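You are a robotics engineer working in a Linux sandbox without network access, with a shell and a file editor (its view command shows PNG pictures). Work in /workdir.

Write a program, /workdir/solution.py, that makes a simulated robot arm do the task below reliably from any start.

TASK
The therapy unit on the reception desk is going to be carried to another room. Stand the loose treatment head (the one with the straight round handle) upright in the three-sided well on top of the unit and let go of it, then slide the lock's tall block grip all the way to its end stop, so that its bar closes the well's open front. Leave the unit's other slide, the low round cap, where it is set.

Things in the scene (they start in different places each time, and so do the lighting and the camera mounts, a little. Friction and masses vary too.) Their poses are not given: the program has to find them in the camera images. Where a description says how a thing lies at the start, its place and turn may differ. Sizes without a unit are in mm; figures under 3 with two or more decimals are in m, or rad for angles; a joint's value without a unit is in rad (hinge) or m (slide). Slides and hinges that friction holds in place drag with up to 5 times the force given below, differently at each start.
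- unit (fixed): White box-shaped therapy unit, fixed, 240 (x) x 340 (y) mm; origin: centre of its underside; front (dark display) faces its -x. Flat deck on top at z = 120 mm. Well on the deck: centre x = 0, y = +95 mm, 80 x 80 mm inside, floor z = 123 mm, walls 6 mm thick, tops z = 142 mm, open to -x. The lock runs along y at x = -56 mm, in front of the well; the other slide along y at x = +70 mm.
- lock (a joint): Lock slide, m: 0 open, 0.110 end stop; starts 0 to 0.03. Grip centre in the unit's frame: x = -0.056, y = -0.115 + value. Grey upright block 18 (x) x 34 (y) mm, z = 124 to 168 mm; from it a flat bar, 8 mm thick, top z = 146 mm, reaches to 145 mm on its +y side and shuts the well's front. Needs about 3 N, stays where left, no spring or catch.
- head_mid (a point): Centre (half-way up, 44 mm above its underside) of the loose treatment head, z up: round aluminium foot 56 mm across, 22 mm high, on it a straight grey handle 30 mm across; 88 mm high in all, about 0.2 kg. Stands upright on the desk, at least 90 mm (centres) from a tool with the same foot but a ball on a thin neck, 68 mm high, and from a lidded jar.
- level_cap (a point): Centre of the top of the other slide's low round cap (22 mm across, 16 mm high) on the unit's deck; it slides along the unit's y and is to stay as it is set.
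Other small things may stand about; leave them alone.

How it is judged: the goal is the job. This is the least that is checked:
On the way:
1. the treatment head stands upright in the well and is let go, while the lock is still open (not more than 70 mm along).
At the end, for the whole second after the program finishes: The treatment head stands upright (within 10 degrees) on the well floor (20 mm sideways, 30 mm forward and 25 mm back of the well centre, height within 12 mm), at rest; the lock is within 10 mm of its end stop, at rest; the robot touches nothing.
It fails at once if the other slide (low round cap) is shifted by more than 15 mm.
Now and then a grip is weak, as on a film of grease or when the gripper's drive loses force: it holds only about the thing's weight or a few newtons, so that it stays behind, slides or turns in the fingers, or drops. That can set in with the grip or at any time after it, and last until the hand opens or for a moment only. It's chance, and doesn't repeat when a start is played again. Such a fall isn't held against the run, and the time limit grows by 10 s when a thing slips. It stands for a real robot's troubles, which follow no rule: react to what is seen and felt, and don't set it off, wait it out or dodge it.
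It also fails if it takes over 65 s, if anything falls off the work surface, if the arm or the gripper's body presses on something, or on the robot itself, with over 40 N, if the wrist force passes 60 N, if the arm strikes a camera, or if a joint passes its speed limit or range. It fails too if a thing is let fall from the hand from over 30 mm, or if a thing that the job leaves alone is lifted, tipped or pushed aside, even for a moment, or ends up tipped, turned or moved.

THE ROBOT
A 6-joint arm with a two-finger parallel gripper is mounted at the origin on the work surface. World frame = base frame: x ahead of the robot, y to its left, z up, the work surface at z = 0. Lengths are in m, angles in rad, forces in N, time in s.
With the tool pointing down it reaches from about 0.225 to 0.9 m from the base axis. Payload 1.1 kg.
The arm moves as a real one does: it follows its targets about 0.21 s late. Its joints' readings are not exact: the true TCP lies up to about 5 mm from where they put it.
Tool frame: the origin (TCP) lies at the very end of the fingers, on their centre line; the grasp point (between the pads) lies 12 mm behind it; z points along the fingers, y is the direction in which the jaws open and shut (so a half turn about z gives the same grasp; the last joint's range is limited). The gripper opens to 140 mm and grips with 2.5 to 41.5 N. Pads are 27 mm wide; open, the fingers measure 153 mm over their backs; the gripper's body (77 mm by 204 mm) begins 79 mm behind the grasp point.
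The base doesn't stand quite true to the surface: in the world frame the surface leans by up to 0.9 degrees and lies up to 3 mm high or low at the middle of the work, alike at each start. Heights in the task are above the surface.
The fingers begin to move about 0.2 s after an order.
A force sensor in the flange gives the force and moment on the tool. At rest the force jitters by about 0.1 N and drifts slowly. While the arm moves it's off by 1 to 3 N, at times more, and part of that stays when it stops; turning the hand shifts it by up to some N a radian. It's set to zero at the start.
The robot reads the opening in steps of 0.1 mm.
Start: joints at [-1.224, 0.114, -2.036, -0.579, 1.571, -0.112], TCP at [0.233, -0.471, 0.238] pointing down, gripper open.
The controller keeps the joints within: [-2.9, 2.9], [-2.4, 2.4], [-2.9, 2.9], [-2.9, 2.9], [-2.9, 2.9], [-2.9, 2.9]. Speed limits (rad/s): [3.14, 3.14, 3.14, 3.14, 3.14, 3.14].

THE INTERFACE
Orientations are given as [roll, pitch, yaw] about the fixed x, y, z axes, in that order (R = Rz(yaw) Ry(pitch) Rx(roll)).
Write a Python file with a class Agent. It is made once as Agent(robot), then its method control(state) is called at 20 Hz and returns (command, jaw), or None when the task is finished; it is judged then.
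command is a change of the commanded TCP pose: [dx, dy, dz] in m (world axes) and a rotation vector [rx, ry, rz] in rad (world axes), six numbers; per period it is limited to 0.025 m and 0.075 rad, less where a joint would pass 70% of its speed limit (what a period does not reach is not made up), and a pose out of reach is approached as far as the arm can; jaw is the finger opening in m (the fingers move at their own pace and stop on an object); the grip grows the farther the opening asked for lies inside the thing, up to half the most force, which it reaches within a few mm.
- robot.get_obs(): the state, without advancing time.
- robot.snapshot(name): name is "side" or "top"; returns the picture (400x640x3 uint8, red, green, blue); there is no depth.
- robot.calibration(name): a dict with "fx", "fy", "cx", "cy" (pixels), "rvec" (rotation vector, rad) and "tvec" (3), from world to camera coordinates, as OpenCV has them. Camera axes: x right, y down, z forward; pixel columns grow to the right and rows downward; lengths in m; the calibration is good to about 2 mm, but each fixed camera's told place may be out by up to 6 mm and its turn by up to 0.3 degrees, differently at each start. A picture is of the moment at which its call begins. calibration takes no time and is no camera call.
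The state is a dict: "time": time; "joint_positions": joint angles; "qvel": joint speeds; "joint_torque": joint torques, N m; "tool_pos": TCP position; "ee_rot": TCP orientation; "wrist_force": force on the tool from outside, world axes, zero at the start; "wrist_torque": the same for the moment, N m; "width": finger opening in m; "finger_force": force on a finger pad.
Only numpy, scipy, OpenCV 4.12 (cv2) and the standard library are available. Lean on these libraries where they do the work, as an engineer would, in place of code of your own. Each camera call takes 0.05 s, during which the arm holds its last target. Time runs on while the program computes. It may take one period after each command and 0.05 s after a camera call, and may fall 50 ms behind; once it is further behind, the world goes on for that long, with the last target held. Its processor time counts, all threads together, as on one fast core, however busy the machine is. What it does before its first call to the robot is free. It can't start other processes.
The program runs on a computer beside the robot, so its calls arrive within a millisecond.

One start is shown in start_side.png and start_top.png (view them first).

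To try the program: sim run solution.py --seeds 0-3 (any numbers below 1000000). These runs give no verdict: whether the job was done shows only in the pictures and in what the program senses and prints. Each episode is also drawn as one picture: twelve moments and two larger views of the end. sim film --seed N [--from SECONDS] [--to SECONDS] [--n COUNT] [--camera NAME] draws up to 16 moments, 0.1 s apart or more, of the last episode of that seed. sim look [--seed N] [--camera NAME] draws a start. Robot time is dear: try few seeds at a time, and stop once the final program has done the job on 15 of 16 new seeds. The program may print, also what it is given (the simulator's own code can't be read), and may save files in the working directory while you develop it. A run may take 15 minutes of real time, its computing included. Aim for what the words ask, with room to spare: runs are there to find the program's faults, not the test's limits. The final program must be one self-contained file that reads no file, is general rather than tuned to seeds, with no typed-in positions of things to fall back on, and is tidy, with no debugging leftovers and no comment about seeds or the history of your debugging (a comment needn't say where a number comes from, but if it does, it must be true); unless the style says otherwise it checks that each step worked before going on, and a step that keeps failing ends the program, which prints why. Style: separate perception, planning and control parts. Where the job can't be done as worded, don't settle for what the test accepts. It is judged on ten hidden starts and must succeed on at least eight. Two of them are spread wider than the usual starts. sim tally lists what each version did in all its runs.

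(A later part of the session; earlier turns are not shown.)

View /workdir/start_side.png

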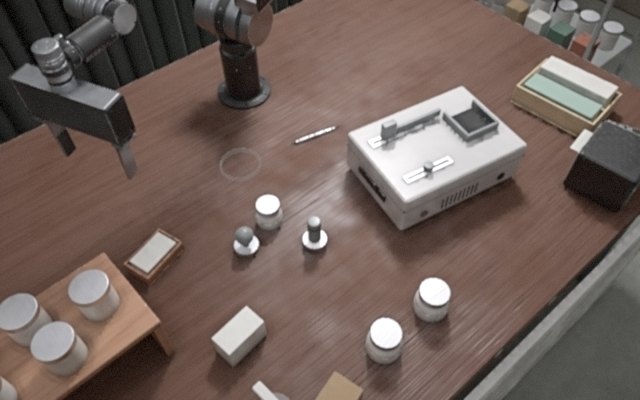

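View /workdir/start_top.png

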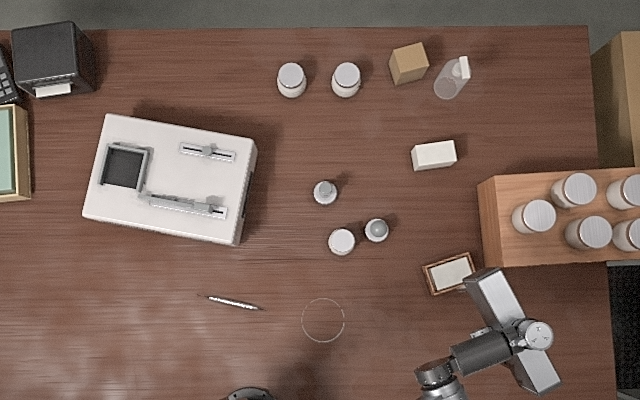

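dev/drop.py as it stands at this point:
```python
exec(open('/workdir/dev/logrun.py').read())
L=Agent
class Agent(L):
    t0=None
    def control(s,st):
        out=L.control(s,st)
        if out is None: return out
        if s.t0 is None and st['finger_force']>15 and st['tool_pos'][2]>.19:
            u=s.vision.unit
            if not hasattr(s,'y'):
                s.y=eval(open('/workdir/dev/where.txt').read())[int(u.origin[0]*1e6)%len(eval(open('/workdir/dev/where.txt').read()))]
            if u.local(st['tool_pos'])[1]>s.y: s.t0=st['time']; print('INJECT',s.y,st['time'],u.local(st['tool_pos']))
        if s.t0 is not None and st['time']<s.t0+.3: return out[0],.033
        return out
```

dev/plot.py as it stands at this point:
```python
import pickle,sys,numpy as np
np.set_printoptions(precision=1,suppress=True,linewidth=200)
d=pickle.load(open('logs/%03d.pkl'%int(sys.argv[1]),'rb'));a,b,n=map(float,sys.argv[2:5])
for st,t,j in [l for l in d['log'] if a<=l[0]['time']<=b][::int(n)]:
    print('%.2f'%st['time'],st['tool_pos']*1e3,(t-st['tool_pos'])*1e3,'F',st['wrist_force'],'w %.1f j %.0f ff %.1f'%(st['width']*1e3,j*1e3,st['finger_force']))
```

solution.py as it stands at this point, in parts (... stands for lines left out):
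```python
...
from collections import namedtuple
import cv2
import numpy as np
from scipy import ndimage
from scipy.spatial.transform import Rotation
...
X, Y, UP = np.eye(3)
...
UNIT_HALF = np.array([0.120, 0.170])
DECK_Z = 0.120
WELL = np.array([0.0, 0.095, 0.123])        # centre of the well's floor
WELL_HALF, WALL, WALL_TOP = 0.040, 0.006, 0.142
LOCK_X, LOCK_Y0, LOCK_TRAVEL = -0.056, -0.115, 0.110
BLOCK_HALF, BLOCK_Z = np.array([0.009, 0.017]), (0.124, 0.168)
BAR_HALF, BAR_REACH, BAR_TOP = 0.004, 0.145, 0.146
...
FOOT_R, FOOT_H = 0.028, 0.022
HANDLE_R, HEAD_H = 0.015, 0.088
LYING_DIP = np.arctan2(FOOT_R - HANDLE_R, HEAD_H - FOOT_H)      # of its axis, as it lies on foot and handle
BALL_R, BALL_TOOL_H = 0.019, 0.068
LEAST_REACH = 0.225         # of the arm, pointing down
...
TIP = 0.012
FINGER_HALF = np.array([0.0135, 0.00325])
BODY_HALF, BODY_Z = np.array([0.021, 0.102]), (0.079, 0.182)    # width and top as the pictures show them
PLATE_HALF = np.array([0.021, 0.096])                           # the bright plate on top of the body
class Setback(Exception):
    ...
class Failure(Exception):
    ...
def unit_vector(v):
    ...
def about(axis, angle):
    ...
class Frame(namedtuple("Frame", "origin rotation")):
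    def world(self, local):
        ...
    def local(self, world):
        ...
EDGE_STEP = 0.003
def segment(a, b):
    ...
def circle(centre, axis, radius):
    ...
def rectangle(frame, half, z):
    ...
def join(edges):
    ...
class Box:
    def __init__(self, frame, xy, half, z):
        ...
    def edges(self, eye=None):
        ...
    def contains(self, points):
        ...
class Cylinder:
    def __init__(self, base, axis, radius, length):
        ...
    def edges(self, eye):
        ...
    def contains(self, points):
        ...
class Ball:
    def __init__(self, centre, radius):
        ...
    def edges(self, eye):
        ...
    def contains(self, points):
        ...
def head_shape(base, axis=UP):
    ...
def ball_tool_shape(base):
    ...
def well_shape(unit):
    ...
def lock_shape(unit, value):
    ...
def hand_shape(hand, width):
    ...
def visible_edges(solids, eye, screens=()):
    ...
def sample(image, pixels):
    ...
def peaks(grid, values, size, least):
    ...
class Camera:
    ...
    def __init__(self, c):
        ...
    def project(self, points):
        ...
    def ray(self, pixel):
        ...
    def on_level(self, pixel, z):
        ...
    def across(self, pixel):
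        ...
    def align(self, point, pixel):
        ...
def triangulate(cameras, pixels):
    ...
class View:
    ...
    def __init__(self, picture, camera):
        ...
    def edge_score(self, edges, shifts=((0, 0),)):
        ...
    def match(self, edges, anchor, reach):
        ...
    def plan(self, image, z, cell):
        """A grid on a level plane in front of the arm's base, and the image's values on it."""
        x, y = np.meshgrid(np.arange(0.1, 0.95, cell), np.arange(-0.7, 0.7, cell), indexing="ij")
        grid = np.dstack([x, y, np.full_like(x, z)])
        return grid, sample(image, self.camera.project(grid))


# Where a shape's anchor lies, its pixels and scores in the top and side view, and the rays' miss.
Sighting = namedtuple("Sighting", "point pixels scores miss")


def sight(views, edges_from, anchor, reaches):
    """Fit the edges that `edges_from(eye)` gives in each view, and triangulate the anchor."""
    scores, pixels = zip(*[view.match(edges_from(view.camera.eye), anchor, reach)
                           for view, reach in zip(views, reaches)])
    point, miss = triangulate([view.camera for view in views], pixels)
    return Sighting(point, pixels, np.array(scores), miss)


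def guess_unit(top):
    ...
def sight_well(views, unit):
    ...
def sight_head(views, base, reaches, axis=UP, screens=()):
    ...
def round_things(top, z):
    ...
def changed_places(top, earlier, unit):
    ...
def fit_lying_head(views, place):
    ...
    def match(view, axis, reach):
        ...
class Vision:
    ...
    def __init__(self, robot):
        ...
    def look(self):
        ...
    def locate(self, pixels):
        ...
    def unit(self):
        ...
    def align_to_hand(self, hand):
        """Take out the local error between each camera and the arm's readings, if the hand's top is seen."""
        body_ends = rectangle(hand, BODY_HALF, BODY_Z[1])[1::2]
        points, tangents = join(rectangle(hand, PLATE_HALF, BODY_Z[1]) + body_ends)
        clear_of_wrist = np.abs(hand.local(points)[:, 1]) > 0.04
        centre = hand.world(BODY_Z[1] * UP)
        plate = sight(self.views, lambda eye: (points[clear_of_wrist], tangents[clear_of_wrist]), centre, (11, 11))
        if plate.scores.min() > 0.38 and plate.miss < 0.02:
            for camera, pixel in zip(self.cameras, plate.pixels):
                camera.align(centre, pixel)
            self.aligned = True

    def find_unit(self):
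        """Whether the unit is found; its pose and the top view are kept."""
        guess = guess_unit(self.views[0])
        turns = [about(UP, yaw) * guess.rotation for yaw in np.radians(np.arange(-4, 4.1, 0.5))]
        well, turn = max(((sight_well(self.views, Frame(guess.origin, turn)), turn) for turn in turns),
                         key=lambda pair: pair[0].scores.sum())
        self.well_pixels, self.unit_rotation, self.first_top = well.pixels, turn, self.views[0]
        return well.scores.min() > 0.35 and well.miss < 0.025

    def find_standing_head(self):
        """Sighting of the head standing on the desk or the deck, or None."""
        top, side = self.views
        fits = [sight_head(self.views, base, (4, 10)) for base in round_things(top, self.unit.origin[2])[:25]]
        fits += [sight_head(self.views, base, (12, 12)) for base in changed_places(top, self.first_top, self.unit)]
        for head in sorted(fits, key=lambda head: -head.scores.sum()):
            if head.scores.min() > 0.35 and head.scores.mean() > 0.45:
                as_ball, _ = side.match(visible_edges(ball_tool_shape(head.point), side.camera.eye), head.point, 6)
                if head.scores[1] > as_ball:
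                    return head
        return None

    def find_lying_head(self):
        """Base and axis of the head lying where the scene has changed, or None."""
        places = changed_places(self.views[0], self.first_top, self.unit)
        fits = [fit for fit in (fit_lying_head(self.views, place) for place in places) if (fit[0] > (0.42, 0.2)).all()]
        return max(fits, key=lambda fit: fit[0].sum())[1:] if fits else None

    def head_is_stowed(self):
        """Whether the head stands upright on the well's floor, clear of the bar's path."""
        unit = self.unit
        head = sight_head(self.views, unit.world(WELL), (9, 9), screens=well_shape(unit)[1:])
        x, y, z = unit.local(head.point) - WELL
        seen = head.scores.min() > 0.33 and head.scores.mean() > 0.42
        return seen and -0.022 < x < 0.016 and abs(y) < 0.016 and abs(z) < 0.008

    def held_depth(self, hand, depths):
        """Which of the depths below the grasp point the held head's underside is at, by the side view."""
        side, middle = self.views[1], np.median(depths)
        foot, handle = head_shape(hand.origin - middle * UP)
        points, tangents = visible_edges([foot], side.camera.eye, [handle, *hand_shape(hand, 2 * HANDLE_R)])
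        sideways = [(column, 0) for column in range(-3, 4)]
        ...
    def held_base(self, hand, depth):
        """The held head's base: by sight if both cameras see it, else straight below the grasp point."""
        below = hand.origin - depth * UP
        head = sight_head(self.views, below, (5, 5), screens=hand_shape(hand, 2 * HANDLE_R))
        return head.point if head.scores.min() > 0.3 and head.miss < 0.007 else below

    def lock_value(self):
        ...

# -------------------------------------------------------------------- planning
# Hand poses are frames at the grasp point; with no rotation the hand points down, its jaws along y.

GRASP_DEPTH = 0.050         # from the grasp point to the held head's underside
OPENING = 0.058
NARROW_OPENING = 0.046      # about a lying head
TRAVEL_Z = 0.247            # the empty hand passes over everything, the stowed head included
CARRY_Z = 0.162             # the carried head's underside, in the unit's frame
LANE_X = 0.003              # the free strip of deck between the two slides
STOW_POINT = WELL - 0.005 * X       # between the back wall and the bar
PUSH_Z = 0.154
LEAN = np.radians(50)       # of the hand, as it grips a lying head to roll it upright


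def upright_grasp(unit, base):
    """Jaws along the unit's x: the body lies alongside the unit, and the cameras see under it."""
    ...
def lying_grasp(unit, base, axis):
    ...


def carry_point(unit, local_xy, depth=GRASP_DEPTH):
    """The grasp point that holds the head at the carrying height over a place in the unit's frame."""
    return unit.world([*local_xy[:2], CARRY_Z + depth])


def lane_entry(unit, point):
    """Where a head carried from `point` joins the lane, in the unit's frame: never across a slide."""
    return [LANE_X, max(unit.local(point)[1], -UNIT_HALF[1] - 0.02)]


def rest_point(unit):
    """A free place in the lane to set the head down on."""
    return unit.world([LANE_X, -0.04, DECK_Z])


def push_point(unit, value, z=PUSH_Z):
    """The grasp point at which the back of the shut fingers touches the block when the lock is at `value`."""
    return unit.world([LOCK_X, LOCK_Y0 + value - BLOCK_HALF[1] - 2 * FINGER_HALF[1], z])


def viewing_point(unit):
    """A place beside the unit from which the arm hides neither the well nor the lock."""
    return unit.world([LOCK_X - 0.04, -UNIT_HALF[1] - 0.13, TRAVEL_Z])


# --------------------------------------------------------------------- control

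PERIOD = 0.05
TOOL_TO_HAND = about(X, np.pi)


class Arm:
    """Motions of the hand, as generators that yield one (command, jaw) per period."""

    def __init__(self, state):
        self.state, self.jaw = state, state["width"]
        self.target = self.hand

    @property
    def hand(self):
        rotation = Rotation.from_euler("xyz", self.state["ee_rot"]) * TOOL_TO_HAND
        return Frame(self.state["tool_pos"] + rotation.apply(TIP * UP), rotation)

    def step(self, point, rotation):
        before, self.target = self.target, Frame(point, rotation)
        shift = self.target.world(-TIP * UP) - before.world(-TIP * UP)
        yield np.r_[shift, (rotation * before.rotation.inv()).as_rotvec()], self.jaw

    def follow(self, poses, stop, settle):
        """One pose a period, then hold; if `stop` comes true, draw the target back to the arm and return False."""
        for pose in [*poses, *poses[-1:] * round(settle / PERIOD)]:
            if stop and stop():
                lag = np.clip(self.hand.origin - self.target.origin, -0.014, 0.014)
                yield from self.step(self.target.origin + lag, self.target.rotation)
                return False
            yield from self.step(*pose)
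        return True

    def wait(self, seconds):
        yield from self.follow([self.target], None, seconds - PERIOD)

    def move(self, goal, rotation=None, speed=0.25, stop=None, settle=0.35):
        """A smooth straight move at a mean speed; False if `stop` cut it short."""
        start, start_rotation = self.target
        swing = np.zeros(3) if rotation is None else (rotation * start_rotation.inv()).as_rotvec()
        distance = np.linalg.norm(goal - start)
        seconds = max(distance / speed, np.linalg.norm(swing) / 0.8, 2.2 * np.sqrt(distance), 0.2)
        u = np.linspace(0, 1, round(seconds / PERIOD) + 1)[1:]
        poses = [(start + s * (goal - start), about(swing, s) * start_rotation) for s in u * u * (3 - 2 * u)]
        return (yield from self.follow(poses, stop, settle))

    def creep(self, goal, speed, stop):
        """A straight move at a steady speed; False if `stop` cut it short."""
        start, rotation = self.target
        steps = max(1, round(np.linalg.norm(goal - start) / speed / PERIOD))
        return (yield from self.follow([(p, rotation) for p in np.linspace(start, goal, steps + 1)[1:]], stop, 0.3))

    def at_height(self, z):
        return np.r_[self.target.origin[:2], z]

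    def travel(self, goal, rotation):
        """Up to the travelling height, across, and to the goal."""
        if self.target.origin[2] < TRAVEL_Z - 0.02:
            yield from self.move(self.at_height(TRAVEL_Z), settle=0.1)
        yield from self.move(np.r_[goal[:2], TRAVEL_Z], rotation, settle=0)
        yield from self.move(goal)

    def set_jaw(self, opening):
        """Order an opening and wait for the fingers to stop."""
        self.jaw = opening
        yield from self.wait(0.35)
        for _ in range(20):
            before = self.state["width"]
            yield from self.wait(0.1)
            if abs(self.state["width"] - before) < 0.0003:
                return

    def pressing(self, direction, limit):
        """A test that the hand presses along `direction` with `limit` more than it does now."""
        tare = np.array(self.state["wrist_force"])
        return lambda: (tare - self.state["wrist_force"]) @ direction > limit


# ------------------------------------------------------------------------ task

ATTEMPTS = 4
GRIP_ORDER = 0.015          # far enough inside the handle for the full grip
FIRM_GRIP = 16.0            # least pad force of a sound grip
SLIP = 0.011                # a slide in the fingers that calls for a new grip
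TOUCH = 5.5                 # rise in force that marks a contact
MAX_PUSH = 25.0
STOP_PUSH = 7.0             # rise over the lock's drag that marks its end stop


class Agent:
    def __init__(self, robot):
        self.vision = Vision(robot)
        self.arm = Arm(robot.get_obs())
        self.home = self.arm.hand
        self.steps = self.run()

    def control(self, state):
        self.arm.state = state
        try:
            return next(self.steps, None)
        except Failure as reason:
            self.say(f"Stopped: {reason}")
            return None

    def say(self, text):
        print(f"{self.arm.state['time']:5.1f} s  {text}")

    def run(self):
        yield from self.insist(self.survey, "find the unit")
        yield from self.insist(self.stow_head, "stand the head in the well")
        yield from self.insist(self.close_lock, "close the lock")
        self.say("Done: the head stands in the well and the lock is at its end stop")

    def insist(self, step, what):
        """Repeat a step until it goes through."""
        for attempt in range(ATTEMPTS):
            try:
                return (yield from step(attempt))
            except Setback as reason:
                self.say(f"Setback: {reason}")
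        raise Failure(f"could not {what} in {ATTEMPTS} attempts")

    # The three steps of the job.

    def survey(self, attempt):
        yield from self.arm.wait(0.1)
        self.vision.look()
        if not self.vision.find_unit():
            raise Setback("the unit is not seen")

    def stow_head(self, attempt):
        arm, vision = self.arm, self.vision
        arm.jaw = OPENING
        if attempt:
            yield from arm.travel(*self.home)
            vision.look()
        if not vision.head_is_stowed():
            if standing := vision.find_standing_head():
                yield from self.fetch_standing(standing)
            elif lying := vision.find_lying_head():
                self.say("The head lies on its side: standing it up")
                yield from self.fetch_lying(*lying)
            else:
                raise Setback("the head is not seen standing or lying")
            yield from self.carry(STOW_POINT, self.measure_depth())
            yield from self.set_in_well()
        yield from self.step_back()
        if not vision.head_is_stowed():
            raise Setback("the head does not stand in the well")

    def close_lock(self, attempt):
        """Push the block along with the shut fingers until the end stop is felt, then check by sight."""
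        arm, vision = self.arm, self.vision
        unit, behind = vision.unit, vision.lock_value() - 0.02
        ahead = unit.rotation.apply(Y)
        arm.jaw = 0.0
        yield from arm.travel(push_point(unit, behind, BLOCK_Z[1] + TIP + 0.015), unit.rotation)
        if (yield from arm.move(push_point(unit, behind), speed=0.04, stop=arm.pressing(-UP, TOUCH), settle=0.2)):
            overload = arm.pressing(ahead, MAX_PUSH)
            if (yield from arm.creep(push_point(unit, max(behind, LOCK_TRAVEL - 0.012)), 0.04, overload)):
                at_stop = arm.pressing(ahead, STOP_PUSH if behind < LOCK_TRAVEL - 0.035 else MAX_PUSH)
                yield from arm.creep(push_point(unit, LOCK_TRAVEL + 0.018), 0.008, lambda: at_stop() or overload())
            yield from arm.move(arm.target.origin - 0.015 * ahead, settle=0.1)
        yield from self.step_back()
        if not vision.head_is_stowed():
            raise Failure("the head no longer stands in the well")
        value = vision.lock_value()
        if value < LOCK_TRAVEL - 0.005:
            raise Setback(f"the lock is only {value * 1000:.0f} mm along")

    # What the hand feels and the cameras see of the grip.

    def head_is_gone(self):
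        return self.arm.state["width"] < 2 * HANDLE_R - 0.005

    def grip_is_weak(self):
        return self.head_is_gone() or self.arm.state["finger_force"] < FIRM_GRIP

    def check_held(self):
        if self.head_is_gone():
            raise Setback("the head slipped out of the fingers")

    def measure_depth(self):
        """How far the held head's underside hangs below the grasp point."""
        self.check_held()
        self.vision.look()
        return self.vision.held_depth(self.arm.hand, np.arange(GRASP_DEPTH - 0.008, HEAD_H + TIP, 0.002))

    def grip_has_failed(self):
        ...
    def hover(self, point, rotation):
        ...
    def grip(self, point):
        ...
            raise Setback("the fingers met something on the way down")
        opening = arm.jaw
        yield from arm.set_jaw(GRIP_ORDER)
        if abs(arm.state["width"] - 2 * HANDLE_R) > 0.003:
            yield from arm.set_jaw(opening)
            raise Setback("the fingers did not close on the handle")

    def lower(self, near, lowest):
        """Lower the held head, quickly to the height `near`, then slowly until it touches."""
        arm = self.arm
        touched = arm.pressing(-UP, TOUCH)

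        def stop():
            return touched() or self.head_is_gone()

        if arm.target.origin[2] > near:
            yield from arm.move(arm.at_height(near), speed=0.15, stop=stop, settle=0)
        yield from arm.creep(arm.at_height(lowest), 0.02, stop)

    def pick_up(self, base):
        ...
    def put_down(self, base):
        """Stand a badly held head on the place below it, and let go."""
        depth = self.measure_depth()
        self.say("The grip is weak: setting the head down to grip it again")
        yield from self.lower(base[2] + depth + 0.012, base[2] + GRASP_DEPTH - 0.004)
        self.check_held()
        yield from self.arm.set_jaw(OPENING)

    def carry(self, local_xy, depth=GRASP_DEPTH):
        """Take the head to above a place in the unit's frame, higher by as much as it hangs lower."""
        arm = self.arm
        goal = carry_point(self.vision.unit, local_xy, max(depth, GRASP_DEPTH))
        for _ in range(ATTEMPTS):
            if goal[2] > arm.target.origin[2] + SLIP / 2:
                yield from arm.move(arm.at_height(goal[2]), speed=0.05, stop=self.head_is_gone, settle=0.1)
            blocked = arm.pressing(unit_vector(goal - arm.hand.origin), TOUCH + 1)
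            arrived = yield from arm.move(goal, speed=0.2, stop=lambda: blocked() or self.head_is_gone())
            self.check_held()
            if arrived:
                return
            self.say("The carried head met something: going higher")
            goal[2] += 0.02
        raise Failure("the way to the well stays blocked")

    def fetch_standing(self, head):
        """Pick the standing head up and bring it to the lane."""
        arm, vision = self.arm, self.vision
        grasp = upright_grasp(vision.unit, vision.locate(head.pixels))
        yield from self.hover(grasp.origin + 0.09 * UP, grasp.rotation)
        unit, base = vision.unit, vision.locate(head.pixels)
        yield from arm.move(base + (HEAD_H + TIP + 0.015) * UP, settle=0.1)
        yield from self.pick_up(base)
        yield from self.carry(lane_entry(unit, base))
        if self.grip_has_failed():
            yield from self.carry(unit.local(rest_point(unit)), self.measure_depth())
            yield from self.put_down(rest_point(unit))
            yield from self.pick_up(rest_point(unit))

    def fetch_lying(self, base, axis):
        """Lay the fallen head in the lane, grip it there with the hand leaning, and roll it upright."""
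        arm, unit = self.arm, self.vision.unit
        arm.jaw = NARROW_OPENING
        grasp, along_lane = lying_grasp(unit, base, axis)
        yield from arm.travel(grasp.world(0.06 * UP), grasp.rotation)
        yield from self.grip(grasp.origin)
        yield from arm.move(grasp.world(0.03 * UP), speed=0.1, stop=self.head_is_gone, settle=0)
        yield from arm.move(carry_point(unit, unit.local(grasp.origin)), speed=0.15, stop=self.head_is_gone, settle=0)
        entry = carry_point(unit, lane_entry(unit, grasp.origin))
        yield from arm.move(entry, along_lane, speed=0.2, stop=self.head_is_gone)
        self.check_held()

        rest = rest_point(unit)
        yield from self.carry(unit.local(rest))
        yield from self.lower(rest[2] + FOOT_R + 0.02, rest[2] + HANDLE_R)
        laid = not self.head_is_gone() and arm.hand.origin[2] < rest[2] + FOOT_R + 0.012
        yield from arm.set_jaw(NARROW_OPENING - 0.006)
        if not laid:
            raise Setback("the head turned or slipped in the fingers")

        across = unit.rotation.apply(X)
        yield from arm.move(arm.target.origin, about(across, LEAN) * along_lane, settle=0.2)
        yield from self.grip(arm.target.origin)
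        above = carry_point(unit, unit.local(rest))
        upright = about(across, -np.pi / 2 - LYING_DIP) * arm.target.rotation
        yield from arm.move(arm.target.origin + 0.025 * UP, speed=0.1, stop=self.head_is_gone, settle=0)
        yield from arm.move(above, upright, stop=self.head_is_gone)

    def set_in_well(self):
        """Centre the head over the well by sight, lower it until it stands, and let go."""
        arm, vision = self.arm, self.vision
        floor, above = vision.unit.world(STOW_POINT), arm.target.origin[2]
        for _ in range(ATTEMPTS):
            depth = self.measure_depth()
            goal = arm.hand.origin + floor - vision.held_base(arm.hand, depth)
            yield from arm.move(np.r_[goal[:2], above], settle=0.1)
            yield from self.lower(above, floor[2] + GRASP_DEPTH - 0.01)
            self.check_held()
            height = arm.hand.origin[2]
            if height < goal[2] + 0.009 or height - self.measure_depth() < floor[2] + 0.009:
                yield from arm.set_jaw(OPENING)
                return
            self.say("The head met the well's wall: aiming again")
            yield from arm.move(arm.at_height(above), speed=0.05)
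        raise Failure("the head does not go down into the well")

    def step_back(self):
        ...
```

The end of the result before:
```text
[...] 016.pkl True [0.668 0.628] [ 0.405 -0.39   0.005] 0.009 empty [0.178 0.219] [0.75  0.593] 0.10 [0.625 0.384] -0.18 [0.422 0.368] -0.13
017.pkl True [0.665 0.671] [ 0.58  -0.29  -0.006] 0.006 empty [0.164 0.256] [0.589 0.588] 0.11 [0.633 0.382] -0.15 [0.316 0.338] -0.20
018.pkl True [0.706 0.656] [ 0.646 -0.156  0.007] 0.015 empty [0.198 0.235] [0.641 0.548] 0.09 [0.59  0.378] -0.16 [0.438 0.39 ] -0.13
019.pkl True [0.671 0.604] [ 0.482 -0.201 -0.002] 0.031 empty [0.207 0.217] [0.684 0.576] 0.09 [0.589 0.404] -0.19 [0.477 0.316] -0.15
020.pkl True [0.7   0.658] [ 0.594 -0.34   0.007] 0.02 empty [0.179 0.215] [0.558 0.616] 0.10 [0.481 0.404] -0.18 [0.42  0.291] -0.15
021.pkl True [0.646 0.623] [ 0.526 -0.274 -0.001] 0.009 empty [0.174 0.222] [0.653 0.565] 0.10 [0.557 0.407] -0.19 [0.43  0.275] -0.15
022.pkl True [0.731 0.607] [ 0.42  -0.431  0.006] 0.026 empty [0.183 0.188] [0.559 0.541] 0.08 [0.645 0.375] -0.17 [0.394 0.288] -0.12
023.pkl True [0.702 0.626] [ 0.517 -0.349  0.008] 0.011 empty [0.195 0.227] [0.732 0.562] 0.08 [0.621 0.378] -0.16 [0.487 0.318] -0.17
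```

```bash
cd /workdir; python3 - <<'E'
s=open('solution.py').read()
def rep(a,b):
    global s
    assert s.count(a)==1,a
    s=s.replace(a,b)
def span(a,b,t):
    global s
    i=s.index(a);j=s.index(b,i);s=s[:i]+t+s[j:]
span('''        fits = [sight_head(self.views, base, (4, 10))''','    def find_lying_head','''        unit = self.unit
        round_fits = [sight_head(self.views, base, (4, 10)) for base in round_things(top, unit.origin[2])[:25]]
        moved_fits = [sight_head(self.views, base, (12, 12)) for base in changed_places(top, self.first_top, unit)]
        fits = [head for head in round_fits if head.is_clear(0.35, 0.45)]
        fits += [head for head in moved_fits if head.is_clear(0.26, 0.37)]
        for head in sorted(fits, key=lambda head: -head.scores.sum()):
            as_ball, _ = side.match(visible_edges(ball_tool_shape(head.point), side.camera.eye), head.point, 6)
            if head.scores[1] > as_ball:
                return head
        return None

''')
span('# Where a shape','def sight(','''class Sighting(namedtuple("Sighting", "point pixels scores miss")):
    """Where a shape's anchor lies, its pixels and scores in the top and side view, and the rays' miss."""

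    def is_clear(self, least_score, least_mean=0.0, most_miss=0.025):
        return self.scores.min() > least_score and self.scores.mean() > least_mean and self.miss < most_miss


''')
rep("if plate.scores.min() > 0.38 and plate.miss < 0.02:","if plate.is_clear(0.38):")
rep("return well.scores.min() > 0.35 and well.miss < 0.025","return well.is_clear(0.4)")
rep('''        seen = head.scores.min() > 0.33 and head.scores.mean() > 0.42
        return seen and''','''        return head.is_clear(0.28, 0.4) and''')
rep("head.scores.min() > 0.3 and head.miss < 0.007","head.is_clear(0.3, most_miss=0.007)")
span('def lane_entry','def rest_point','''def route_to_lane(unit, point):
    """Places in the unit's frame that lead from `point` to the lane, around the ends of the slides."""
    x, y, _ = unit.local(point)
    mouth = -UNIT_HALF[1] - 0.025
    if y < mouth:
        return [[LANE_X, mouth]]
    return [[LANE_X, y]] if abs(x - LANE_X) < 0.04 else [[x, mouth], [LANE_X, mouth]]


''')
span('def rest_point','def push_point','')
rep('''STOW_POINT =''','''REST_POINT = np.array([LANE_X, -0.04, DECK_Z])      # where the head is set down for a new grip
STOW_POINT =''')
rep('''            yield from self.carry(STOW_POINT, self.measure_depth())
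''','''            yield from self.renew_failed_grip()
            yield from self.carry(STOW_POINT, self.measure_depth())
''')
span('''        yield from self.carry(lane_entry(unit, base))''','    def fetch_lying','''        for place in route_to_lane(unit, base):
            yield from self.carry(place, settle=0)
        yield from self.carry(REST_POINT)

''')
rep('''"""Pick the standing head up and bring it to the lane."""''','''"""Pick the standing head up and bring it above the rest point."""''')
rep("def carry(self, local_xy, depth=GRASP_DEPTH):","def carry(self, local_xy, depth=GRASP_DEPTH, settle=0.35):")
span("            blocked = arm.pressing(","            self.check_held()\n            if arrived","""            blocked = arm.pressing(unit_vector(goal - arm.hand.origin), TOUCH + 1)
            arrived = yield from arm.move(goal, speed=0.2, stop=lambda: blocked() or self.head_is_gone(), settle=settle)
""")
span('    def fetch_lying','    def set_in_well','''    def fetch_lying(self, base, axis):
        """Pick the fallen head up from above, turn it along the lane and roll it upright at the rest point."""
        arm, unit = self.arm, self.vision.unit
        arm.jaw = NARROW_OPENING
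        grasp, along_lane = lying_grasp(unit, base, axis)
        yield from arm.travel(grasp.world(0.06 * UP), grasp.rotation)
        yield from self.grip(grasp.origin)
        yield from self.shift(grasp.world(0.03 * UP), speed=0.1)
        yield from self.shift(carry_point(unit, unit.local(grasp.origin)), speed=0.15)
        for place in route_to_lane(unit, grasp.origin):
            yield from self.shift(carry_point(unit, place), along_lane, settle=0.3)
        yield from self.carry(REST_POINT)
        yield from self.roll_upright()

    def roll_upright(self):
        """Lay the head on the deck, grip it anew with the hand leaning back, and swing the hand over."""
        arm, unit = self.arm, self.vision.unit
        deck, across = unit.world(REST_POINT)[2], unit.rotation.apply(X)
        yield from self.lower(deck + FOOT_R + 0.02, deck + HANDLE_R)
        laid = not self.head_is_gone() and arm.hand.origin[2] < deck + FOOT_R + 0.012
        yield from arm.set_jaw(CAGE_OPENING)
        if not laid:
            raise Setback("the head turned or slipped in the fingers")
        yield from arm.move(arm.target.origin, about(across, LEAN) * arm.target.rotation, settle=0.2)
        yield from self.grip(arm.target.origin)
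        yield from self.shift(arm.target.origin + 0.025 * UP, speed=0.1)
        upright = about(across, -np.pi / 2 - LYING_DIP) * arm.target.rotation
        yield from self.shift(carry_point(unit, REST_POINT), upright, settle=0.35)

    def renew_failed_grip(self):
        """Above the rest point: if the grip has failed on the way, set the head down and grip it again."""
        if self.grip_has_failed():
            rest = self.vision.unit.world(REST_POINT)
            yield from self.put_down(rest)
            yield from self.pick_up(rest)

''')
rep('''    def lower(self''','''    def shift(self, goal, rotation=None, speed=0.2, settle=0):
        """Move through free space, watching that the head stays in the fingers."""
        yield from self.arm.move(goal, rotation, speed, self.head_is_gone, settle)
        self.check_held()

    def lower(self''')
rep("yield from arm.move(arm.at_height(goal[2]), speed=0.05, stop=self.head_is_gone, settle=0.1)","yield from self.shift(arm.at_height(goal[2]), speed=0.05, settle=0.1)")
rep('''TRAVEL_Z = 0.247''','''CAGE_OPENING = 0.040        # lets go of a lying head but keeps it from rolling away
TRAVEL_Z = 0.247''')
rep("SLIP = 0.011 ","SLIP = 0.013 ")
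span('    def close_lock','    # What the hand feels','''    def close_lock(self, attempt):
        """Push the block to its end stop with the shut fingers, then check by sight."""
        arm, vision = self.arm, self.vision
        unit, value = vision.unit, vision.lock_value()
        arm.jaw = 0.0
        yield from arm.travel(push_point(unit, value - 0.02, BLOCK_Z[1] + TIP + 0.015), unit.rotation)
        landed = arm.pressing(-UP, TOUCH)
        if (yield from arm.move(push_point(unit, value - 0.02), speed=0.04, stop=landed, settle=0.2)):
            yield from self.push_to_stop(unit, value)
        yield from self.step_back()
        if not vision.head_is_stowed():
            raise Failure("the head no longer stands in the well")
        value = vision.lock_value()
        if value < LOCK_TRAVEL - 0.005:
            raise Setback(f"the lock is only {value * 1000:.0f} mm along")

    def push_to_stop(self, unit, value):
        """Push from behind the block, the last part slowly, until the force rises above the lock's drag."""
        arm, ahead, nearly = self.arm, unit.rotation.apply(Y), LOCK_TRAVEL - 0.016
        at_stop = overload = arm.pressing(ahead, MAX_PUSH)
        if value < nearly - 0.01:       # room enough to feel the drag first
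            yield from arm.creep(push_point(unit, nearly), 0.04, overload)
            at_stop = arm.pressing(ahead, STOP_PUSH)
        yield from arm.creep(push_point(unit, LOCK_TRAVEL + 0.018), 0.01, lambda: at_stop() or overload())
        yield from arm.move(arm.target.origin - 0.015 * ahead, settle=0.1)

''')
open('solution.py','w').write(s)
E
python3 dev/t8.py | grep -v '^   ' | cut -c1-90 | head -16;  echo "[-.31,-.25,-.13,-.06]" > dev/where.txt; sim run dev/drop.py --seeds 24-29
```

```text
8 standing False lying (array([ 0.338, -0.277,  0.033]), array([-0.981,  0.034, -0.193]))
9 standing False lying (array([ 0.443, -0.211,  0.035]), array([-0.445,  0.874, -0.193]))
717 standing False lying (array([0.559, 0.192, 0.153]), array([ 0.137, -0.972, -0.193]))
962 standing True lying None
0 True [-0.005  0.097  0.124] [0.616 0.543] True 0.11 [0.052 0.05  0.05  0.048] [-0.     0
1 True [-0.006  0.097  0.123] [0.578 0.498] True 0.109 [0.052 0.05  0.05  0.052] [-0.001  
2 True [-0.004  0.094  0.12 ] [0.719 0.473] True 0.11 [0.05  0.048 0.052 0.052 0.052] [-0.
3 True [-0.004  0.094  0.121] [0.625 0.368] True 0.111 [0.052 0.05  0.05  0.044 0.044] [-0
4 True [-0.003  0.096  0.122] [0.687 0.487] True 0.111 [0.042 0.052 0.042 0.044 0.046] [-0
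5 True [-0.004  0.094  0.122] [0.607 0.567] True 0.112 [0.054 0.054 0.054 0.048 0.048 0.04
6 True [-0.003  0.092  0.122] [0.579 0.428] True 0.11 [0.054 0.052 0.054 0.052 0.052] [-0.
7 True [-0.001  0.098  0.121] [0.618 0.476] True 0.112 [0.052 0.052 0.052 0.044 0.044] [-0
6214 True [-0.004  0.096  0.124] [0.536 0.475] True 0.111 [0.066 0.05  0.05  0.042 0.056 0
6927 True [-0.005  0.096  0.123] [0.57  0.512] True 0.111 [0.054 0.05  0.042 0.064 0.05  0
000.pkl True [0.704 0.661] [ 0.467 -0.228  0.011] 0.03 empty [0.195 0.238] [0.685 0.574] 0
001.pkl True [0.692 0.633] [ 0.532 -0.305 -0.009] 0.002 empty [0.184 0.237] [0.699 0.61 ] 
seed 24: ran (42.4 s, 1.25 s of it while the program computed)
  peaks (forces smoothed over 0.04 s; joint_speed as a share of its limit): {'wrist_N': 19.89, 'joint_speed': 0.57}
  printed:
    INJECT -0.31 8.7917 [-0.0289 -0.3016  0.201 ]
      9.5 s  Setback: the head slipped out of the fingers
     41.0 s  Done: the head stands in the well and the lock is at its end stop
    log 3966
seed 25: ran (51.43 s, 1.72 s of it while the program computed)
  peaks (forces smoothed over 0.04 s; joint_speed as a share of its limit): {'wrist_N': 20.99, 'joint_speed': 0.41}
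  printed:
    INJECT -0.25 8.9583 [-0.0284 -0.2446  0.2014]
      9.6 s  Setback: the head slipped out of the fingers
     12.7 s  The head lies on its side: standing it up
     50.0 s  Done: the head stands in the well and the lock is at its end stop
    log 8402
seed 26: ran (42.36 s, 1.16 s of it while the program computed)
  peaks (forces smoothed over 0.04 s; joint_speed as a share of its limit): {'wrist_N': 14.86, 'joint_speed': 0.56}
  printed:
    INJECT -0.31 9.0833 [ 0.0024 -0.3041  0.2013]
      9.7 s  Setback: the head slipped out of the fingers
     41.0 s  Done: the head stands in the well and the lock is at its end stop
    log 8400
seed 27: ran (48.28 s, 3.28 s of it while the program computed)
  peaks (forces smoothed over 0.04 s; joint_speed as a share of its limit): {'wrist_N': 43.78, 'joint_speed': 0.56}
  printed:
    INJECT -0.13 9.7833 [ 0.0037 -0.1234  0.201 ]
     10.4 s  The grip is weak: setting the head down to grip it again
     21.1 s  Setback: the head does not stand in the well
     23.3 s  The head lies on its side: standing it up
     28.4 s  Setback: the fingers met something on the way down
     32.5 s  The head lies on its side: standing it up
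     37.6 s  Setback: the fingers met something on the way down
     41.7 s  The head lies on its side: standing it up
     47.0 s  Setback: the fingers met something on the way down
     47.0 s  Stopped: could not stand the head in the well in 4 attempts
    log 2840
seed 28: ran (51.03 s, 1.52 s of it while the program computed)
  peaks (forces smoothed over 0.04 s; joint_speed as a share of its limit): {'wrist_N': 25.21, 'joint_speed': 0.41}
  printed:
    INJECT -0.25 9.1083 [ 0.0049 -0.2392  0.201 ]
      9.8 s  Setback: the head slipped out of the fingers
     13.4 s  The head lies on its side: standing it up
     49.6 s  Done: the head stands in the well and the lock is at its end stop
    log 768
seed 29: ran (34.99 s, 0.89 s of it while the program computed)
  peaks (forces smoothed over 0.04 s; joint_speed as a share of its limit): {'wrist_N': 18.35, 'joint_speed': 0.57}
  printed:
    INJECT -0.13 10.3417 [ 0.0037 -0.1235  0.201 ]
     10.9 s  The grip is weak: setting the head down to grip it again
     33.6 s  Done: the head stands in the well and the lock is at its end stop
    log 6846
seed 24 drawn, picture: /workdir/pics/film_47_24.png
seed 25 drawn, picture: /workdir/pics/film_47_25.png
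seed 26 drawn, picture: /workdir/pics/film_47_26.png
seed 27 drawn, picture: /workdir/pics/film_47_27.png
seed 28 drawn, picture: /workdir/pics/film_47_28.png
seed 29 drawn, picture: /workdir/pics/film_47_29.png
6 run
```

```bash
cd /workdir; sim film --seed 27 --from 9.9 --to 15.9 --n 16; python3 dev/plot.py 2840 9.8 19 3;  python3 dev/plot.py 2840 27.6 29 1; python3 dev/plot.py 6846 10.3 15 3
```

View /workdir/pics/part_3_27.png

View /workdir/pics/film_47_27.png

```text
picture: /workdir/pics/part_3_27.png
9.83 [583.7   2.7 199.6] [ 3.3 57.8 -1.1] F [-2.3 -1.9 -2.1] w 29.5 j 15 ff 20.7
9.98 [586.1  38.  199.6] [ 1.8 35.2 -1. ] F [-0.7 -0.9 -1.3] w 29.5 j 15 ff 20.7
10.13 [587.9  61.5 200.1] [-0.1 11.7 -1.6] F [-1.3 -0.8 -0.1] w 32.8 j 15 ff 0.0
10.28 [588.   69.6 199.6] [-0.2  3.7 -1.1] F [-1.5 -1.9  0.1] w 33.0 j 15 ff 0.0
10.53 [588.2  71.6 199.4] [-0.3  1.7 -4.9] F [-2.  -2.4 -0.5] w 27.2 j 15 ff 20.1
10.68 [589.1  72.  199.3] [-1.3  1.2 -9.8] F [-3.5 -2.   5.5] w 27.2 j 15 ff 20.1
10.83 [592.   72.4 199.2] [-1.7 -0.1  0. ] F [-4.5 -1.4 12. ] w 27.2 j 58 ff 20.1
10.98 [591.4  72.3 199.4] [-1.2 -0.1 -0.1] F [-0.5 -1.3  3.2] w 27.2 j 58 ff 20.0
11.13 [589.9  72.3 198.3] [ 0.3 -0.1  0.9] F [-1.2 -1.1  0.6] w 50.5 j 58 ff 0.0
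11.28 [589.7  72.2 198.4] [0.5 0.  0.9] F [-1.5 -1.3  0.2] w 57.7 j 58 ff 0.0
11.43 [590.2  71.8 199.3] [ 0.   0.4 -0.5] F [-1.5 -1.3  0.1] w 58.0 j 58 ff 0.0
11.58 [590.3  71.6 199.6] [-0.4  0.8 -6.3] F [-1.4 -1.4  0.2] w 58.0 j 58 ff 0.0
11.73 [591.2  71.6 198.8] [ -1.9   1.  -15.3] F [-1.2 -1.3  0.8] w 58.0 j 58 ff 0.0
11.88 [590.4  71.6 190.7] [ -1.7   1.3 -18.4] F [-1.5 -1.3  0.8] w 58.0 j 58 ff 0.0
12.03 [589.5  71.5 179.9] [ -1.3   1.6 -17.4] F [-0.8 -1.2  0.4] w 58.0 j 58 ff 0.0
12.18 [588.8  71.5 169.4] [ -1.    1.7 -12.4] F [-2.  -1.9  0.9] w 58.0 j 58 ff 0.0
12.33 [588.2  71.7 161.6] [-0.4  1.6 -5. ] F [-1.7 -1.1  0.3] w 58.0 j 58 ff 0.0
12.48 [588.1  72.1 158.4] [-0.3  1.1 -1.9] F [-1.9 -1.5  0.2] w 58.0 j 15 ff 0.0
12.63 [588.2  72.4 157.9] [-0.4  0.9 -1.3] F [-1.5 -1.7  0.2] w 58.0 j 15 ff 0.0
12.78 [588.2  72.5 157.6] [-0.4  0.7 -1.1] F [-1.3 -1.4 -0. ] w 44.5 j 15 ff 0.0
12.93 [588.3  72.6 157.6] [-0.5  0.7 -1.1] F [-1.5 -1.4  1.5] w 27.6 j 15 ff 20.0
13.08 [588.3  72.6 157.6] [-0.5  0.7  4.1] F [-1.5 -1.3  1.5] w 27.6 j 15 ff 20.0
13.23 [587.2  72.5 157.8] [ 0.6  0.7 19.6] F [-0.5 -1.4 -1.4] w 27.6 j 15 ff 20.0
13.38 [586.7  72.5 167.3] [ 1.2  0.7 15.3] F [-2.3 -1.3 -1.5] w 27.6 j 15 ff 20.0
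13.53 [588.4  72.6 179.6] [-0.6  0.7  3. ] F [-1.2 -1.5 -1.4] w 27.6 j 15 ff 20.0
13.78 [587.8  72.5 182.4] [-0.   0.7  4.3] F [-1.5 -1.  -2. ] w 27.6 j 15 ff 20.0
13.93 [587.6  72.5 184.1] [ 0.2  0.7 13.2] F [-1.2 -1.4 -2.4] w 27.6 j 15 ff 20.0
14.08 [588.   72.6 192.1] [-0.2  0.7  6.4] F [-0.7 -1.6 -1.8] w 27.6 j 15 ff 20.0
14.23 [588.5  72.6 198.1] [-0.7  0.7  0.5] F [-1.  -1.4 -1.9] w 27.6 j 15 ff 20.0
14.58 [588.   72.6 199. ] [-0.  13.1 -0.4] F [-0.5 -1.6 -1.9] w 27.6 j 15 ff 20.0
14.73 [588.2  78.1 199.9] [ 0.1 37.9 -1.3] F [-1.1 -1.9 -0.6] w 27.6 j 15 ff 20.0
14.88 [588.8  98.4 200.2] [-0.1 55.1 -1.7] F [-2.  -1.5 -0.8] w 27.6 j 15 ff 20.0
15.03 [589.2 130.2 199.8] [-0.2 57.2 -1.3] F [-0.7 -2.  -0.3] w 27.6 j 15 ff 20.0
15.18 [589.6 164.7 199.8] [-0.3 42.2 -1.2] F [-1.2 -1.3 -1. ] w 27.6 j 15 ff 20.0
15.33 [589.6 192.  199.6] [-0.3 16.5 -1. ] F [-1.2 -1.2 -1. ] w 27.6 j 15 ff 20.0
15.48 [589.4 203.7 199.3] [-0.1  4.8 -0.7] F [-1.6 -1.7 -1.6] w 27.6 j 15 ff 20.0
15.63 [589.5 206.3 199.4] [-0.3  2.2 -0.8] F [-1.8 -1.6 -1.3] w 27.6 j 15 ff 20.0
15.88 [589.6 207.2 199.4] [-0.4  1.3 -0.8] F [-1.6 -1.6 -1.2] w 27.6 j 15 ff 20.0
16.03 [589.6 207.4 199.3] [-0.3  1.  -1.8] F [-1.5 -1.8 -1.2] w 27.6 j 15 ff 20.0
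16.18 [589.5 207.6 199. ] [-0.2  0.8 -4.5] F [-2.  -2.2 -1.2] w 27.6 j 15 ff 20.0
16.33 [590.2 207.8 197.7] [-0.9  0.6 -6.2] F [-1.7 -1.8 -0.8] w 27.6 j 15 ff 20.0
16.48 [589.8 207.8 194.4] [-0.5  0.7 -5.9] F [-2.4 -1.3 -1.4] w 27.6 j 15 ff 20.0
16.63 [589.6 207.8 191.3] [-0.3  0.7 -5.7] F [-1.  -1.8 -0.7] w 27.6 j 15 ff 20.0
16.78 [589.5 207.7 188.2] [-0.3  0.7 -5.7] F [-1.7 -0.8 -0.7] w 27.6 j 15 ff 20.0
16.93 [589.5 207.7 185.2] [-0.3  0.7 -5.7] F [-1.1 -1.2 -1. ] w 27.6 j 15 ff 20.0
17.08 [589.5 207.7 182.2] [-0.3  0.7 -5.7] F [-1.7 -1.5 -0.2] w 27.6 j 15 ff 20.0
17.23 [589.6 207.8 179.4] [-0.4  0.7 -5.9] F [-2.1 -1.6  3.1] w 27.6 j 15 ff 20.0
17.38 [591.4 208.3 179. ] [-0.6 -0.1  0.2] F [-2.8 -3.   8.4] w 27.6 j 58 ff 20.2
17.53 [591.6 208.4 179. ] [-0.7 -0.3  0.1] F [-0.9 -1.3  3.9] w 27.6 j 58 ff 20.0
17.68 [590.2 208.  178.2] [0.6 0.1 1. ] F [-1.6 -1.3 -0.3] w 41.2 j 58 ff 0.0
17.83 [590.  208.  178.2] [0.8 0.2 1. ] F [-1.5 -1.2 -0.2] w 57.2 j 58 ff 0.0
17.98 [590.5 208.  179.2] [0.3 0.1 0. ] F [-1.6 -1.2 -0.5] w 58.0 j 58 ff 0.0
18.13 [590.8 207.8 179.7] [ 0.1  0.4 11.5] F [-1.6 -1.6 -0.3] w 58.0 j 58 ff 0.0
18.28 [590.4 207.4 184.6] [ 0.4  0.8 30.7] F [-1.3 -1.7 -0.7] w 58.0 j 58 ff 0.0
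18.43 [591.1 207.5 202.5] [-0.3  0.7 31. ] F [-1.5 -2.   0.2] w 58.0 j 58 ff 0.0
18.58 [591.9 207.7 223.4] [-1.1  0.5 11.6] F [-0.7 -1.6 -0.6] w 58.0 j 58 ff 0.0
18.73 [591.6 207.6 233.2] [-2.8 -6.   1.8] F [-1.3 -1.2  0. ] w 58.0 j 58 ff 0.0
18.88 [590.8 204.6 235.1] [ -7.6 -21.1  -0.1] F [-1.2 -0.9  0.1] w 58.0 j 58 ff 0.0
27.63 [587.5 212.5 218.8] [ -0.7   1.2 -21.7] F [-1.5  4.2 -0.2] w 45.9 j 46 ff 0.0
27.68 [587.2 212.5 213.1] [ -0.4   1.2 -16. ] F [ 0.1  4.9 -0.1] w 45.9 j 46 ff 0.0
27.73 [589.7 211.  211.1] [ -2.9   2.7 -13.9] F [-5.  -4.5 21. ] w 46.1 j 46 ff 11.8
27.78 [592.1 210.5 211.1] [ -5.3   3.2 -13.9] F [-6.1 -7.4 23.7] w 46.1 j 46 ff 13.3
27.83 [593.5 210.  211. ] [ -6.7   3.7 -13.9] F [-6.8 -8.5 26.5] w 46.1 j 46 ff 14.8
27.88 [594.4 209.6 210.9] [ -7.6   4.1 -13.8] F [-6.3 -8.7 28.5] w 46.1 j 46 ff 15.7
27.93 [595.1 209.3 210.9] [ -8.3   4.4 -13.7] F [-6.9 -9.4 29.3] w 46.2 j 46 ff 16.2
27.98 [595.5 209.1 210.9] [ -8.7   4.6 -13.7] F [-7.2 -9.3 29.9] w 46.2 j 46 ff 16.5
28.03 [595.8 209.  210.8] [ -9.    4.7 -14. ] F [-7.5 -9.7 30.3] w 46.2 j 46 ff 16.7
28.08 [596.  208.9 210.8] [ -9.2   4.8 -14.8] F [-7.3 -9.8 30.2] w 46.2 j 46 ff 16.8
28.13 [596.1 208.9 210.8] [ -9.3   4.9 -16.2] F [ -7.3 -10.   30.8] w 46.2 j 46 ff 17.0
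28.18 [596.3 208.8 210.8] [ -9.5   4.9 -18.1] F [ -7.3 -10.3  31.2] w 46.2 j 46 ff 17.3
28.23 [596.6 208.7 210.7] [ -9.8   5.  -20.3] F [ -7.4 -10.8  32.4] w 46.2 j 46 ff 18.0
28.28 [597.1 208.5 210.7] [-10.3   5.3 -22.9] F [ -7.5 -12.   34.4] w 46.2 j 46 ff 19.0
28.33 [597.9 208.1 210.6] [-0.5  0.1 -8.8] F [ -7.6 -12.9  36.8] w 46.2 j 46 ff 20.4
28.38 [598.9 207.7 210.4] [-1.5  0.5 -7.2] F [ -8.  -13.6  40.4] w 46.2 j 58 ff 22.1
28.43 [600.  207.2 210.3] [-2.6  1.1 -3.3] F [ -7.3 -12.2  36.9] w 46.2 j 58 ff 20.1
28.48 [600.8 206.8 210.5] [-3.4  1.5  1.8] F [-5.2 -9.  29.9] w 46.2 j 58 ff 16.2
28.53 [601.3 206.5 210.7] [-3.9  1.8  7.7] F [-4.2 -5.7 23.6] w 46.1 j 58 ff 12.7
28.58 [601.  206.5 211. ] [-3.6  1.8 13.5] F [-3.1 -3.2 17.2] w 46.1 j 58 ff 9.2
28.63 [599.7 207.6 211.1] [-2.3  0.7 18.7] F [-1.1  3.4  6.7] w 50.8 j 58 ff 3.2
28.68 [597.6 207.7 211. ] [-0.2  0.6 22.5] F [-0.5  4.6  0.1] w 55.6 j 58 ff 0.2
28.73 [596.1 207.4 212.6] [ 1.3  0.8 22.4] F [-1.2  3.8 -1.3] w 57.2 j 58 ff 0.0
28.78 [596.  207.4 216.6] [ 1.4  0.9 18.4] F [-1.4  4.2 -0.7] w 57.7 j 58 ff 0.0
28.83 [596.6 207.6 221.9] [ 0.8  0.7 13.1] F [-1.5  3.9  0.6] w 57.9 j 58 ff 0.0
28.88 [597.3 207.8 226.8] [-0.1 -0.   8.2] F [-1.2  4.  -0.4] w 58.0 j 58 ff 0.0
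28.93 [597.7 207.9 230.4] [-1.4 -1.7  4.6] F [-1.3  4.2  0.1] w 58.0 j 58 ff 0.0
28.98 [597.7 207.9 232.6] [-2.8 -4.3  2.4] F [-1.2  4.2 -0.2] w 58.0 j 58 ff 0.0
10.34 [533.2   9.1 203.3] [ 4.7 61.6 -1. ] F [ 1.7 -4.1 -1.4] w 29.5 j 15 ff 20.7
10.49 [536.5  46.1 203.4] [ 3.2 44.8 -1.1] F [ 1.8 -4.  -2. ] w 29.5 j 15 ff 20.7
10.64 [539.3  74.5 204. ] [ 0.5 17.9 -1.7] F [ 1.  -2.6 -0.2] w 32.5 j 15 ff 0.0
10.79 [539.9  87.1 203.6] [-0.1  5.3 -1.3] F [ 1.6 -3.4 -0. ] w 33.0 j 15 ff 0.0
10.94 [540.2  90.  203.5] [-0.4  2.4 -2.1] F [ 1.5 -4.   0.2] w 28.9 j 15 ff 20.8
11.29 [540.5  91.2 203.4] [-0.7  1.2 -5.1] F [ 1.1 -5.4  4.6] w 28.9 j 15 ff 20.7
11.44 [541.6  91.6 203.4] [-0.8 -0.2  0. ] F [-0.1 -3.9  7.4] w 28.9 j 58 ff 20.8
11.59 [541.4  91.6 203.5] [-0.7 -0.2 -0.1] F [ 2.9 -4.1  2.2] w 28.9 j 58 ff 20.8
11.74 [540.5  91.5 202.8] [ 0.2 -0.1  0.6] F [ 1.8 -3.6  0.1] w 51.7 j 58 ff 0.0
11.89 [540.4  91.2 203. ] [0.3 0.1 0.4] F [ 1.5 -3.6 -0.1] w 57.7 j 58 ff 0.0
12.04 [540.6  90.9 203.5] [ 0.2  0.5 -0.5] F [ 2.  -3.1 -0.1] w 58.0 j 58 ff 0.0
12.19 [540.8  90.7 203.8] [-0.1  0.8 -6.4] F [ 1.8 -3.2 -0.2] w 58.0 j 58 ff 0.0
12.34 [541.9  90.8 202.9] [ -1.5   1.  -15.3] F [ 1.3 -3.7 -0.4] w 58.0 j 58 ff 0.0
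12.49 [541.3  90.7 194.7] [ -1.1   1.3 -18.5] F [ 1.4 -2.7  1. ] w 58.0 j 58 ff 0.0
12.64 [540.8  90.7 183.9] [ -0.8   1.6 -17.5] F [ 1.9 -3.7 -0.3] w 58.0 j 58 ff 0.0
12.79 [540.4  90.7 173.3] [ -0.6   1.7 -12.5] F [ 2.3 -3.   0.2] w 58.0 j 58 ff 0.0
12.94 [540.1  91.  165.4] [-0.3  1.4 -5.1] F [ 1.5 -3.5  0.3] w 58.0 j 58 ff 0.0
13.09 [540.1  91.4 162.2] [-0.3  1.  -1.9] F [ 1.6 -3.7  0.5] w 58.0 j 15 ff 0.0
13.24 [540.2  91.6 161.7] [-0.4  0.8 -1.3] F [ 1.7 -3.8  0.2] w 58.0 j 15 ff 0.0
13.39 [540.2  91.7 161.4] [-0.4  0.7 -1.1] F [ 2.1 -3.6  0.1] w 44.5 j 15 ff 0.0
13.54 [540.3  91.7 161.4] [-0.5  0.7 -1.1] F [ 1.9 -3.8  1.4] w 29.5 j 15 ff 20.8
13.69 [540.3  91.7 161.5] [-0.5  0.7  4. ] F [ 2.  -3.9  1.3] w 29.5 j 15 ff 20.7
13.84 [539.1  91.7 161.6] [ 0.7  0.7 19.6] F [ 1.8 -4.  -2.4] w 29.5 j 15 ff 20.7
13.99 [538.5  91.6 171. ] [ 1.3  0.8 15.3] F [ 1.9 -3.1 -2.1] w 29.5 j 15 ff 20.8
14.14 [540.4  91.7 183.3] [-0.6  0.7  3. ] F [ 2.3 -3.8 -2.1] w 29.5 j 15 ff 20.7
14.39 [539.8  91.7 186.2] [0.  0.7 4.3] F [ 1.6 -3.7 -2.2] w 29.5 j 15 ff 20.8
14.54 [539.6  91.7 188. ] [ 0.2  0.7 13.2] F [ 1.8 -3.4 -2.9] w 29.5 j 15 ff 20.8
14.69 [540.   91.7 195.9] [-0.2  0.7  6.4] F [ 1.7 -3.8 -1.1] w 29.5 j 15 ff 20.7
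14.84 [540.5  91.7 201.9] [-0.7  0.7  0.5] F [ 1.5 -3.6 -2. ] w 29.5 j 15 ff 20.7
```

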